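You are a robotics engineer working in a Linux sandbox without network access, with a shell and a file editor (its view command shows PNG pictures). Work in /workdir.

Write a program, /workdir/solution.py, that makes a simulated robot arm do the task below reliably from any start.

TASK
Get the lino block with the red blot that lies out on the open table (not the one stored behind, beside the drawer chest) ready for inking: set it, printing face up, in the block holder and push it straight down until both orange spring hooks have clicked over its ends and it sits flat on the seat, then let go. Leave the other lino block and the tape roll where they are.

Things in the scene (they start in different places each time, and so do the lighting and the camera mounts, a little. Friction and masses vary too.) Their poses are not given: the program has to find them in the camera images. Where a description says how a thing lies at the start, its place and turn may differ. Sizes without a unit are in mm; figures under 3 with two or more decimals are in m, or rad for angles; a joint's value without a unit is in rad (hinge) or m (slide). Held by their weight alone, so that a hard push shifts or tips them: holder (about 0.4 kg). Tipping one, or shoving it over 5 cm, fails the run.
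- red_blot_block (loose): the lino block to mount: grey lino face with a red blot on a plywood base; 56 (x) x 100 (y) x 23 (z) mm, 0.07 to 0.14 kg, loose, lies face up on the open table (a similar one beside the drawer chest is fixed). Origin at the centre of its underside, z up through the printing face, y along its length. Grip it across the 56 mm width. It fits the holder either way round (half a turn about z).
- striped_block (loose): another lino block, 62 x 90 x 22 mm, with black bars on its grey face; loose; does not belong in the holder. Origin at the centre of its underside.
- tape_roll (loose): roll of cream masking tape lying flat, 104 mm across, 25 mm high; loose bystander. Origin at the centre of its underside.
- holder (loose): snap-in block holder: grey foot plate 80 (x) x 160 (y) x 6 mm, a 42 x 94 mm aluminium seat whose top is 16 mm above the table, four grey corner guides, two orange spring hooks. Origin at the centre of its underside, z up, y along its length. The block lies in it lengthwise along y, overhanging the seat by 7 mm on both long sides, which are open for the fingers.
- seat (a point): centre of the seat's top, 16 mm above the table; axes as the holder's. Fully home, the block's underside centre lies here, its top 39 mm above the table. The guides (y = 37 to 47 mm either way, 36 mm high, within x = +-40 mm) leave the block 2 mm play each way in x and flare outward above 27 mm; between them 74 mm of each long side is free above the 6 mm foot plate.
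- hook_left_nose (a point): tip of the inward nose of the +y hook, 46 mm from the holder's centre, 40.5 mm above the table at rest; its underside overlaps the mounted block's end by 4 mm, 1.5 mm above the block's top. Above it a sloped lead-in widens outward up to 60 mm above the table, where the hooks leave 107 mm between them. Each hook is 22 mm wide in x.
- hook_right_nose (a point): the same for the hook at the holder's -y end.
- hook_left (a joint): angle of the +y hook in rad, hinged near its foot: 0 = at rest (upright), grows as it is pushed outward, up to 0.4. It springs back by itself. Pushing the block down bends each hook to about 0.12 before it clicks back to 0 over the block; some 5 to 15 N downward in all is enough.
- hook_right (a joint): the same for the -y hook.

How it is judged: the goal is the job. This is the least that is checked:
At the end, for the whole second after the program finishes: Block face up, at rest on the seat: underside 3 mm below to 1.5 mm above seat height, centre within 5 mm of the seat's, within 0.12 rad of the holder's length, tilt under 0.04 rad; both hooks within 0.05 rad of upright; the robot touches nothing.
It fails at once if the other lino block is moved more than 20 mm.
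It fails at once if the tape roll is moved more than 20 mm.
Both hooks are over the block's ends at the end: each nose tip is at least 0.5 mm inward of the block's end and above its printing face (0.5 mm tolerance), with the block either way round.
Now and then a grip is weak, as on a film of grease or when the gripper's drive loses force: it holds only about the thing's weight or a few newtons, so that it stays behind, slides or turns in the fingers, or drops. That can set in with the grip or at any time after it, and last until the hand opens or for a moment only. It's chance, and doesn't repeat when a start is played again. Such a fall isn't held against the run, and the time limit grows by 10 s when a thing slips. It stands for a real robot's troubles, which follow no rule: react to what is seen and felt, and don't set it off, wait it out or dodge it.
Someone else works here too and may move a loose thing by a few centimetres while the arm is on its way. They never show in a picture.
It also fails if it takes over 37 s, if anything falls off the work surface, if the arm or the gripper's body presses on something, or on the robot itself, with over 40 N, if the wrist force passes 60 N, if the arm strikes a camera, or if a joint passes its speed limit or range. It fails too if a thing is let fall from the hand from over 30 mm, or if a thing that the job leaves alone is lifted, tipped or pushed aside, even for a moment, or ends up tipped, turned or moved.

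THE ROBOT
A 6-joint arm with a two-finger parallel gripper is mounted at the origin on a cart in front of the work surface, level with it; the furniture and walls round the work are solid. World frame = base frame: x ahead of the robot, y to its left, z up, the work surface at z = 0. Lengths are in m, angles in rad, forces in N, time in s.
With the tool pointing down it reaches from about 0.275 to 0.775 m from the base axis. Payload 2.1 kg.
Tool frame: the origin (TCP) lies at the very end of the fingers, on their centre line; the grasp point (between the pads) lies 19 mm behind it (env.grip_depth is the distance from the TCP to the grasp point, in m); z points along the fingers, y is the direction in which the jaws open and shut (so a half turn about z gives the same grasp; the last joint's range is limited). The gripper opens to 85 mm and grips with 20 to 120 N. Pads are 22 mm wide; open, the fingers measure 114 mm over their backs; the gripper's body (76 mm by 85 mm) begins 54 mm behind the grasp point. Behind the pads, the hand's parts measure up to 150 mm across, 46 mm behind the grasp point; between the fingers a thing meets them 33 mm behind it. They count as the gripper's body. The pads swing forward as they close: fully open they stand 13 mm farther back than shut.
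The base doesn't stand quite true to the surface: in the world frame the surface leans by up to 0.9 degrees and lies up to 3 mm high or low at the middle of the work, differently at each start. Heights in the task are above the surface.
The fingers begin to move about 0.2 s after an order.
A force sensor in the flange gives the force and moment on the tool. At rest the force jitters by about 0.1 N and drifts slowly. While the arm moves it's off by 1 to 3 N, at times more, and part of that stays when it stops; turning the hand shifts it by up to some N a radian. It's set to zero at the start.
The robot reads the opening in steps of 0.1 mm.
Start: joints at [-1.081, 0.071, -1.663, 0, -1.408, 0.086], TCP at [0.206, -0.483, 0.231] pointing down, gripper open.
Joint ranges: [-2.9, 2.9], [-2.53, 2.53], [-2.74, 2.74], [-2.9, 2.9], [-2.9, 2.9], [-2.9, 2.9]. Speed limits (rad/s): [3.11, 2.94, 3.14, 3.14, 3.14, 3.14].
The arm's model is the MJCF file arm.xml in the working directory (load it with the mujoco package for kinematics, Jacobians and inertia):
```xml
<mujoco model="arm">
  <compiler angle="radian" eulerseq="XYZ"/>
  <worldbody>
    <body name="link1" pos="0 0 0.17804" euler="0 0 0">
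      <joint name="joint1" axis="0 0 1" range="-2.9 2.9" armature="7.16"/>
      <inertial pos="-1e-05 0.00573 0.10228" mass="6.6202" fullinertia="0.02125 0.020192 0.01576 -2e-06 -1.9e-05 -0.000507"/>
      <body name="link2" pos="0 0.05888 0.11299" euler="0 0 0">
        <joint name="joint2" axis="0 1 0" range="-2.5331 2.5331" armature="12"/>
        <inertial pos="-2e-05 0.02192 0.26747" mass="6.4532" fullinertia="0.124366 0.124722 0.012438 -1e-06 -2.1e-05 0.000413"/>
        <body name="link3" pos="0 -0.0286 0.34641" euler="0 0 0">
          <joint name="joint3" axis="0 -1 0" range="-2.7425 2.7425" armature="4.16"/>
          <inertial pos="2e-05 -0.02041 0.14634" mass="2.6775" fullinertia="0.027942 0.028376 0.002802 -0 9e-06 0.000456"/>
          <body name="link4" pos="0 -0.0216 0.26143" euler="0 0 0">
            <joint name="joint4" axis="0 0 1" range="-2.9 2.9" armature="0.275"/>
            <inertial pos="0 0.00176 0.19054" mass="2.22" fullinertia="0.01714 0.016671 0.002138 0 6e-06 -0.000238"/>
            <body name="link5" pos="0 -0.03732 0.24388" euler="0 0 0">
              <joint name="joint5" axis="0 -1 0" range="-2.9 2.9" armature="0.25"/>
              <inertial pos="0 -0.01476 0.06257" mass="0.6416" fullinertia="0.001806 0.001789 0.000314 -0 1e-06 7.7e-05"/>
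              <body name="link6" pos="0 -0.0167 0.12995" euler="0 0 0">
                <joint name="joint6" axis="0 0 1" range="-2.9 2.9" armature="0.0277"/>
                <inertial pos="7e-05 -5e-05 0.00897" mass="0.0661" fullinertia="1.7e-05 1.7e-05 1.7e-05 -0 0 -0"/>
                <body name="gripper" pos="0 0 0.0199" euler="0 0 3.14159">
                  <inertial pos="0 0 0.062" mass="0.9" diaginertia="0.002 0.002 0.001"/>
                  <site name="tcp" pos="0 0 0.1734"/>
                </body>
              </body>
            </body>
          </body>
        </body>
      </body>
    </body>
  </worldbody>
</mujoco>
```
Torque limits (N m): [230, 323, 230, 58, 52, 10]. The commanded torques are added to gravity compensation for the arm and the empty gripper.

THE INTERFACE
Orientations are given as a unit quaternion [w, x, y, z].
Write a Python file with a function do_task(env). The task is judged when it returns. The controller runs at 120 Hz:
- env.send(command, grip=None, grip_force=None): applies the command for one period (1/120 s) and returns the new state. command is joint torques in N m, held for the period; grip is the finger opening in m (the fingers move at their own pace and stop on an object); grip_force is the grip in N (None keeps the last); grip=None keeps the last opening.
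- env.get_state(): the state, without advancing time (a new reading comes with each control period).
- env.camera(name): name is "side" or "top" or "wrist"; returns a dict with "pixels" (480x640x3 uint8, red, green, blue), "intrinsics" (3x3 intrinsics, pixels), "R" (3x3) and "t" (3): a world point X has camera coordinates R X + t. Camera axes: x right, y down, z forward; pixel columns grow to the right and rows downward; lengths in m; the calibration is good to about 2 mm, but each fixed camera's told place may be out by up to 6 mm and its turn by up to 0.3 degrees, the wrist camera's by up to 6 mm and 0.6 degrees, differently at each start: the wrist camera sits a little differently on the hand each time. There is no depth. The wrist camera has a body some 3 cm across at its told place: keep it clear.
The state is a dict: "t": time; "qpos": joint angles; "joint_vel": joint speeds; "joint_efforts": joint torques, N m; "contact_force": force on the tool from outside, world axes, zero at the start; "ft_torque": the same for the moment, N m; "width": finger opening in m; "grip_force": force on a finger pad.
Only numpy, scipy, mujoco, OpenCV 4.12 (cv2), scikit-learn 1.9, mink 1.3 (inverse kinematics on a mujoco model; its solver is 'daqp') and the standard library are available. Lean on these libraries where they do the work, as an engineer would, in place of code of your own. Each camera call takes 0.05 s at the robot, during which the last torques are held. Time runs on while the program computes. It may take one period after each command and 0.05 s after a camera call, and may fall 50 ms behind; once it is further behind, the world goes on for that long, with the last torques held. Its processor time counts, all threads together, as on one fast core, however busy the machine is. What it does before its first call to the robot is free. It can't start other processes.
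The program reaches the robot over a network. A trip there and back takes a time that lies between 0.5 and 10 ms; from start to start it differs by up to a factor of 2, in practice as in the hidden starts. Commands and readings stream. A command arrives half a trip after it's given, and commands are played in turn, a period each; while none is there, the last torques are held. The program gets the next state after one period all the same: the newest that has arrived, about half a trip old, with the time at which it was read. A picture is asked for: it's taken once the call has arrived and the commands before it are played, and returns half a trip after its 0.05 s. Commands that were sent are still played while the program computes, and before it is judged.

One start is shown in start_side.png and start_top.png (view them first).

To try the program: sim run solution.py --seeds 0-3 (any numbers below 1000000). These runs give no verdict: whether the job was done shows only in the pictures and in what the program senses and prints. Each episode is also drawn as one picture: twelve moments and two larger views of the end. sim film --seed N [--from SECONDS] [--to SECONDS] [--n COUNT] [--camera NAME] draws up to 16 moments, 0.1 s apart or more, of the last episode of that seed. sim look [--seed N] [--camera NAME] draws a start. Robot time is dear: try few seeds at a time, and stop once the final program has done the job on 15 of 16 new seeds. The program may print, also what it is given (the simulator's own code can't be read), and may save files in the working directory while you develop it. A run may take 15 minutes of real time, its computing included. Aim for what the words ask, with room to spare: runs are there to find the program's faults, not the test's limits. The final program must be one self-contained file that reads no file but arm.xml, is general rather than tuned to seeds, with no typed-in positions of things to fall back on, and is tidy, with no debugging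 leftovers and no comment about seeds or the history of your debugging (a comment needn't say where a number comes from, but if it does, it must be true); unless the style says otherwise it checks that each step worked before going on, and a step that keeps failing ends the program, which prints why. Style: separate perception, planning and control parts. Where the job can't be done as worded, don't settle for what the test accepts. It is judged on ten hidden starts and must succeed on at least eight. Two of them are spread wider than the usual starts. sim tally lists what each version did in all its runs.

```bash
cd /workdir; ls -la; cat arm.xml | head -5; sim --help; nproc
```

View /workdir/start_side.png

View /workdir/start_top.png

```text
total 724
drwxr-xr-x  3 agent agent   4096 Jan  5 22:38 .
drwxr-xr-x 23 root  root    4096 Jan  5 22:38 ..
-rw-r--r--  1 agent agent   2074 Jan  1  1970 arm.xml
drwxr-xr-x  2 agent agent   4096 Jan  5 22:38 pics
-rw-r--r--  1 agent agent 368567 Jan  1  1970 start_side.png
-rw-r--r--  1 agent agent 352874 Jan  1  1970 start_top.png
<mujoco model="arm">
  <compiler angle="radian" eulerseq="XYZ"/>
  <worldbody>
    <body name="link1" pos="0 0 0.17804" euler="0 0 0">
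      <joint name="joint1" axis="0 0 1" range="-2.9 2.9" armature="7.16"/>
usage: sim [-h] {run,look,film,tally} ...

positional arguments:
  {run,look,film,tally}

options:
  -h, --help            show this help message and exit
4
```

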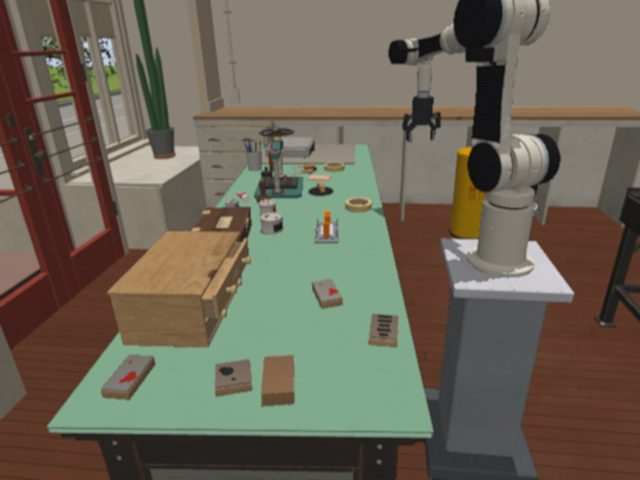

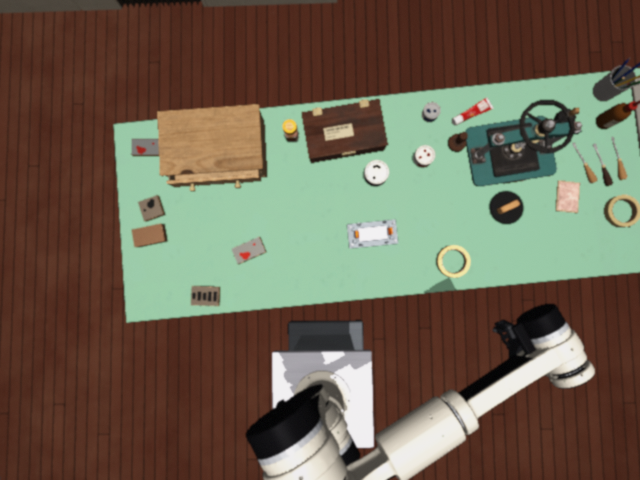

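```bash
cd /workdir; for c in run look film tally; do sim $c --help; done; for s in 1 2 3 4 5 6; do sim look --seed $s --camera top; done; sim look --seed 1 --camera wrist; ls pics; python -c "import cv2,mujoco;print(mujoco.__version__)"
```

```text
usage: sim run [-h] [--seeds SEEDS] [--film] program

positional arguments:
  program

options:
  -h, --help     show this help message and exit
  --seeds SEEDS
  --film
usage: sim look [-h] [--seed SEED] [--camera CAMERA]

options:
  -h, --help       show this help message and exit
  --seed SEED
  --camera CAMERA
usage: sim film [-h] [--seed SEED] [--from START] [--to STOP] [--n N]
                [--camera CAMERA]

options:
  -h, --help       show this help message and exit
  --seed SEED
  --from START
  --to STOP
  --n N
  --camera CAMERA
usage: sim tally [-h] [program]

positional arguments:
  program

options:
  -h, --help  show this help message and exit
picture: /workdir/pics/look_1.png
picture: /workdir/pics/look_2.png
picture: /workdir/pics/look_3.png
picture: /workdir/pics/look_4.png
picture: /workdir/pics/look_5.png
picture: /workdir/pics/look_6.png
picture: /workdir/pics/look_7.png
look_1.png
look_2.png
look_3.png
look_4.png
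look_5.png
look_6.png
look_7.png
3.10.0
```

```bash
cd /workdir; for s in 7 8 9 10 11 12; do sim look --seed $s --camera top; done; python -c "
import cv2,numpy as np
im=[cv2.imread(f'pics/look_{i}.png') for i in [1,2,3,4,5,6,8,9,10,11,12,13]]
print(im[0].shape)
im=[i[40:380] for i in im]
cv2.imwrite('m.png',np.vstack([np.hstack(im[i:i+3]) for i in range(0,12,3)]))"
```

View /workdir/m.png

View /workdir/pics/look_7.png

```text
picture: /workdir/pics/look_8.png
picture: /workdir/pics/look_9.png
picture: /workdir/pics/look_10.png
picture: /workdir/pics/look_11.png
picture: /workdir/pics/look_12.png
picture: /workdir/pics/look_13.png
(480, 640, 3)
```

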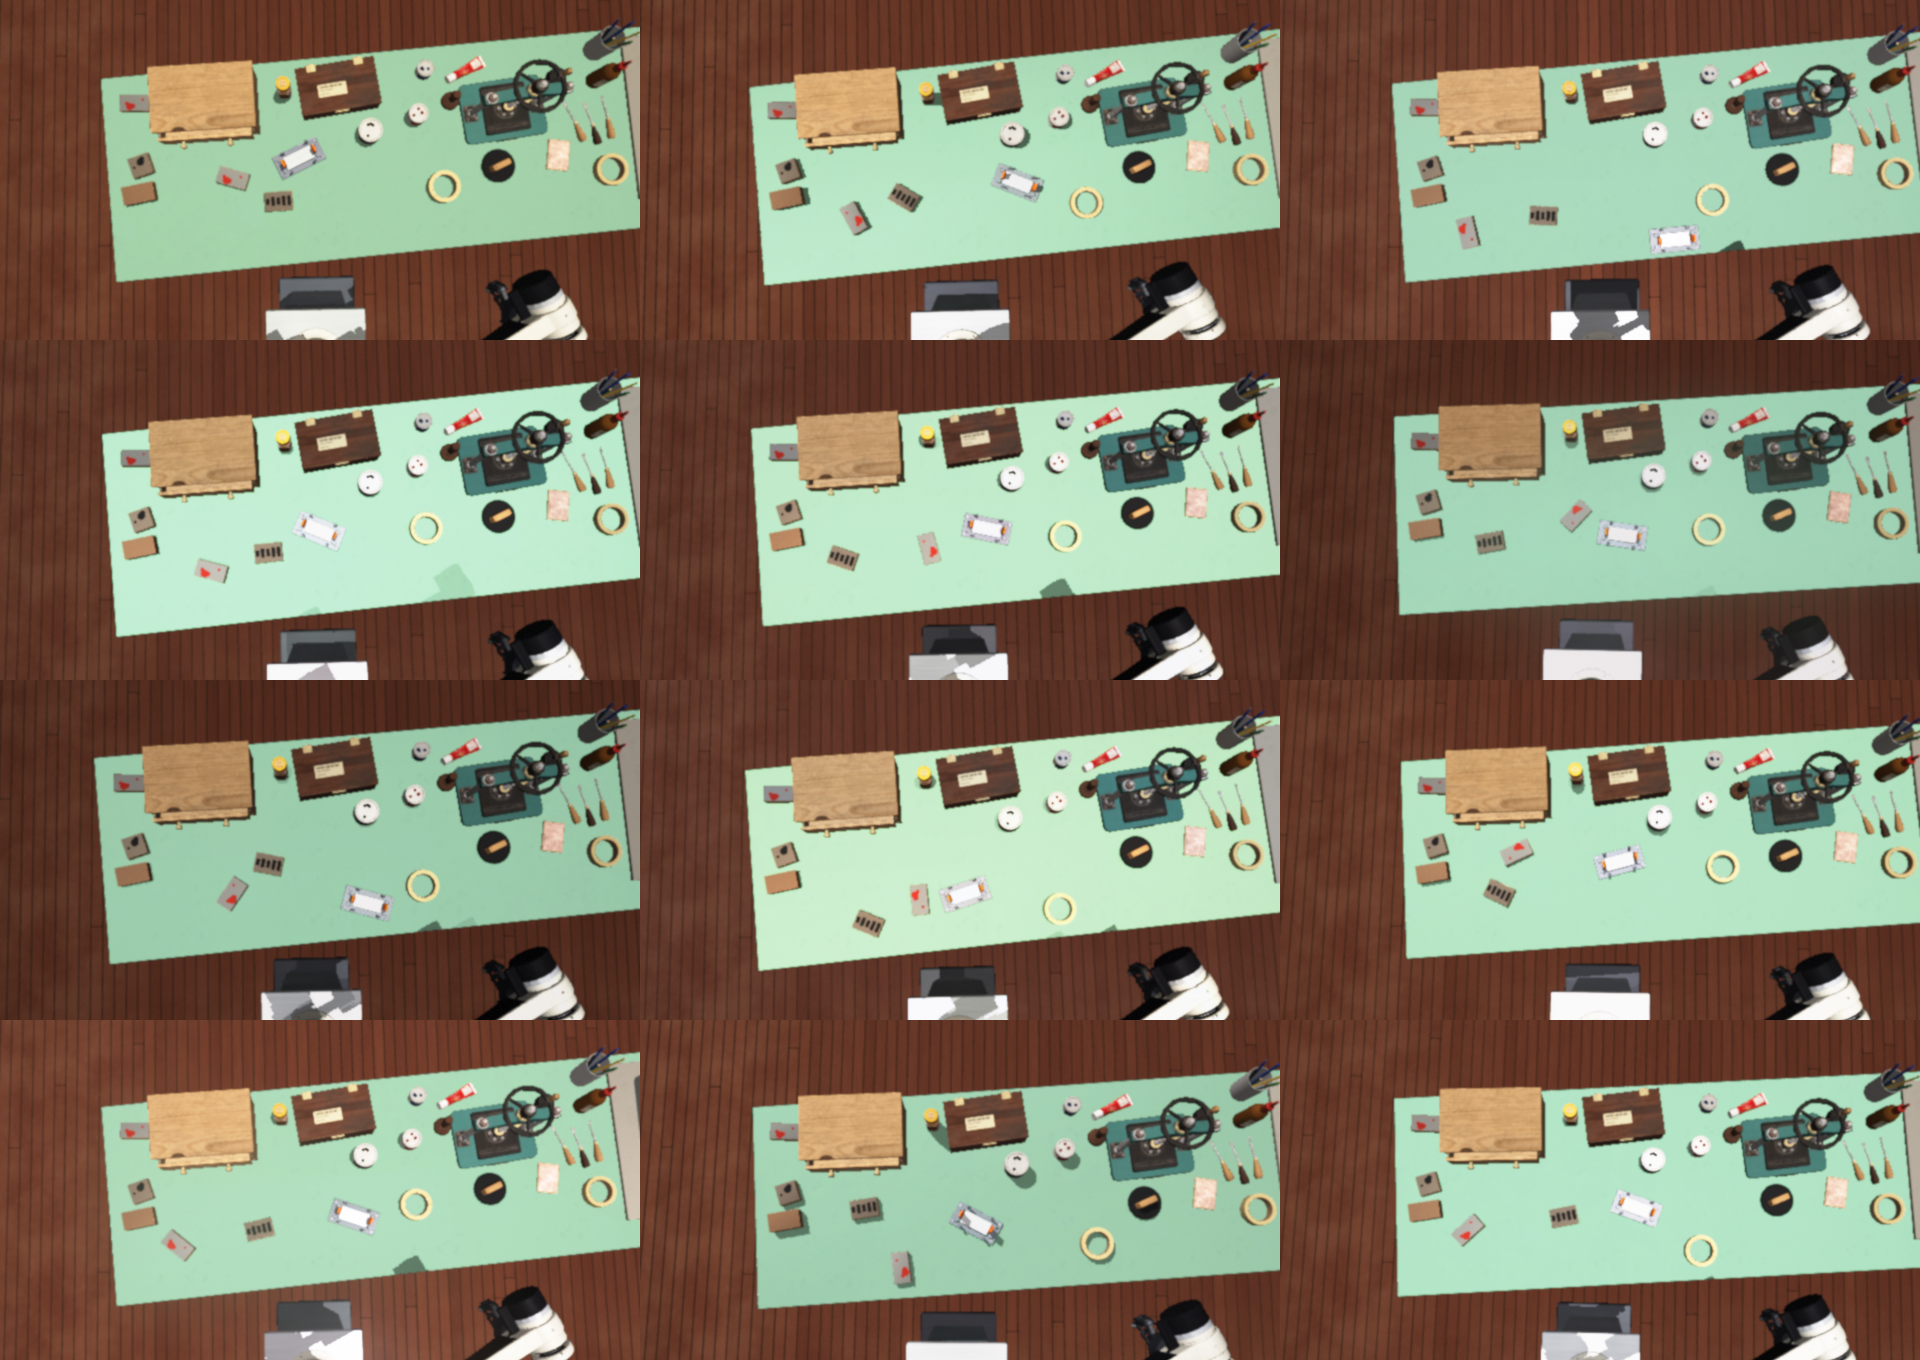

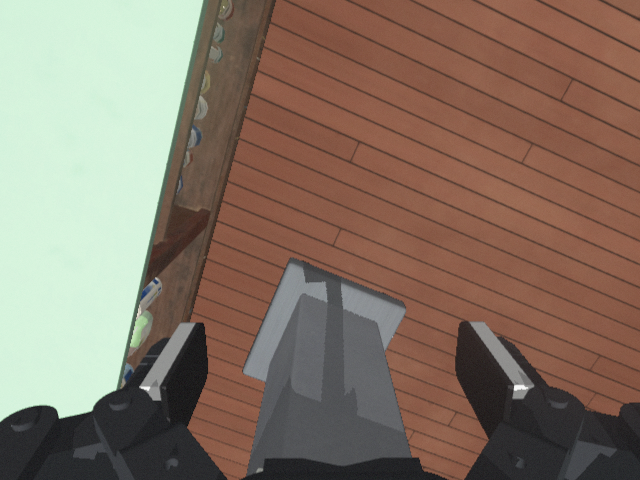

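```bash
cd /workdir; mkdir -p dev data; cat > dev/p0.py <<'E'
import pickle, numpy as np, time
def do_task(env):
    s=env.get_state()
    d={n:env.camera(n) for n in ('top','side','wrist')}
    d['s']=s
    print(s, env.grip_depth, [a for a in dir(env) if not a.startswith('_')])
    for n in ('top','side','wrist'):
        c=d[n]; print(n,list(c.keys()),c['intrinsics'],c['R'],-np.array(c['R']).T@c['t'])
    for i in range(5): print(env.send(np.zeros(6))['t'])
    pickle.dump(d,open('data/p0.pkl','wb'))
E
sim run dev/p0.py --seeds 1; ls data
```

```text
seed 1: ran (1.49 s)
  peaks (forces smoothed over 0.04 s; joint_speed as a share of its limit): {'wrist_N': 0.02, 'joint_speed': 0.0}
  printed:
    {'t': 0.0, 'qpos': array([-1.08050109e+00,  7.09528351e-02, -1.66374295e+00,  5.14662945e-05,
           -1.40769939e+00,  8.65116485e-02]), 'joint_vel': array([-0.00061941,  0.00064571, -0.00284792, -0.00015244,  0.00356772,
            0.00275471]), 'joint_efforts': array([ 2.59613498e-01, -2.39817553e+01,  2.14041438e+01, -7.61683890e-01,
            1.91491162e-02,  5.42742335e-03]), 'contact_force': array([0., 0., 0.]), 'ft_torque': array([0.00776821, 0.00517851, 0.00292715]), 'grip_force': 0.0, 'width': 0.085422} 0.0187 ['Unreachable', 'camera', 'get_state', 'grip_depth', 'send']
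    top ['pixels', 'intrinsics', 'R', 't'] [[420.05775785   0.         321.99638449]
     [  0.         420.05775785 242.04362433]
     [  0.           0.           1.        ]] [[-0.01921992 -0.99979286  0.00669511]
     [-0.99912702  0.01895784 -0.03722627]
     [ 0.03709163 -0.00740475 -0.99928443]] [ 0.44072559 -0.01177553  1.36433795]
    side ['pixels', 'intrinsics', 'R', 't'] [[442.4011537    0.         327.50951359]
     [  0.         442.4011537  237.07149926]
     [  0.           0.           1.        ]] [[-0.99338195 -0.11473502  0.00530859]
     [-0.05208161  0.408768   -0.91115104]
     [ 0.10237095 -0.90539748 -0.41203834]] [0.36079826 1.18688128 0.60479926]
    wrist ['pixels', 'intrinsics', 'R', 't'] [[425.74022219   0.         317.64237165]
     [  0.         425.74022219 238.92602358]
     [  0.           0.           1.        ]] [[-9.19900327e-01 -3.92152227e-01 -1.38155620e-04]
     [-3.74660020e-01  8.78763414e-01  2.95642912e-01]
     [-1.15815620e-01  2.72013773e-01 -9.55298513e-01]] [ 0.24274075 -0.54852248  0.37470545]
    0.1583
    0.1667
    0.175
    0.1833
    0.1917
seed 1 drawn, picture: /workdir/pics/film_1_1.png
1 run
p0.pkl
```

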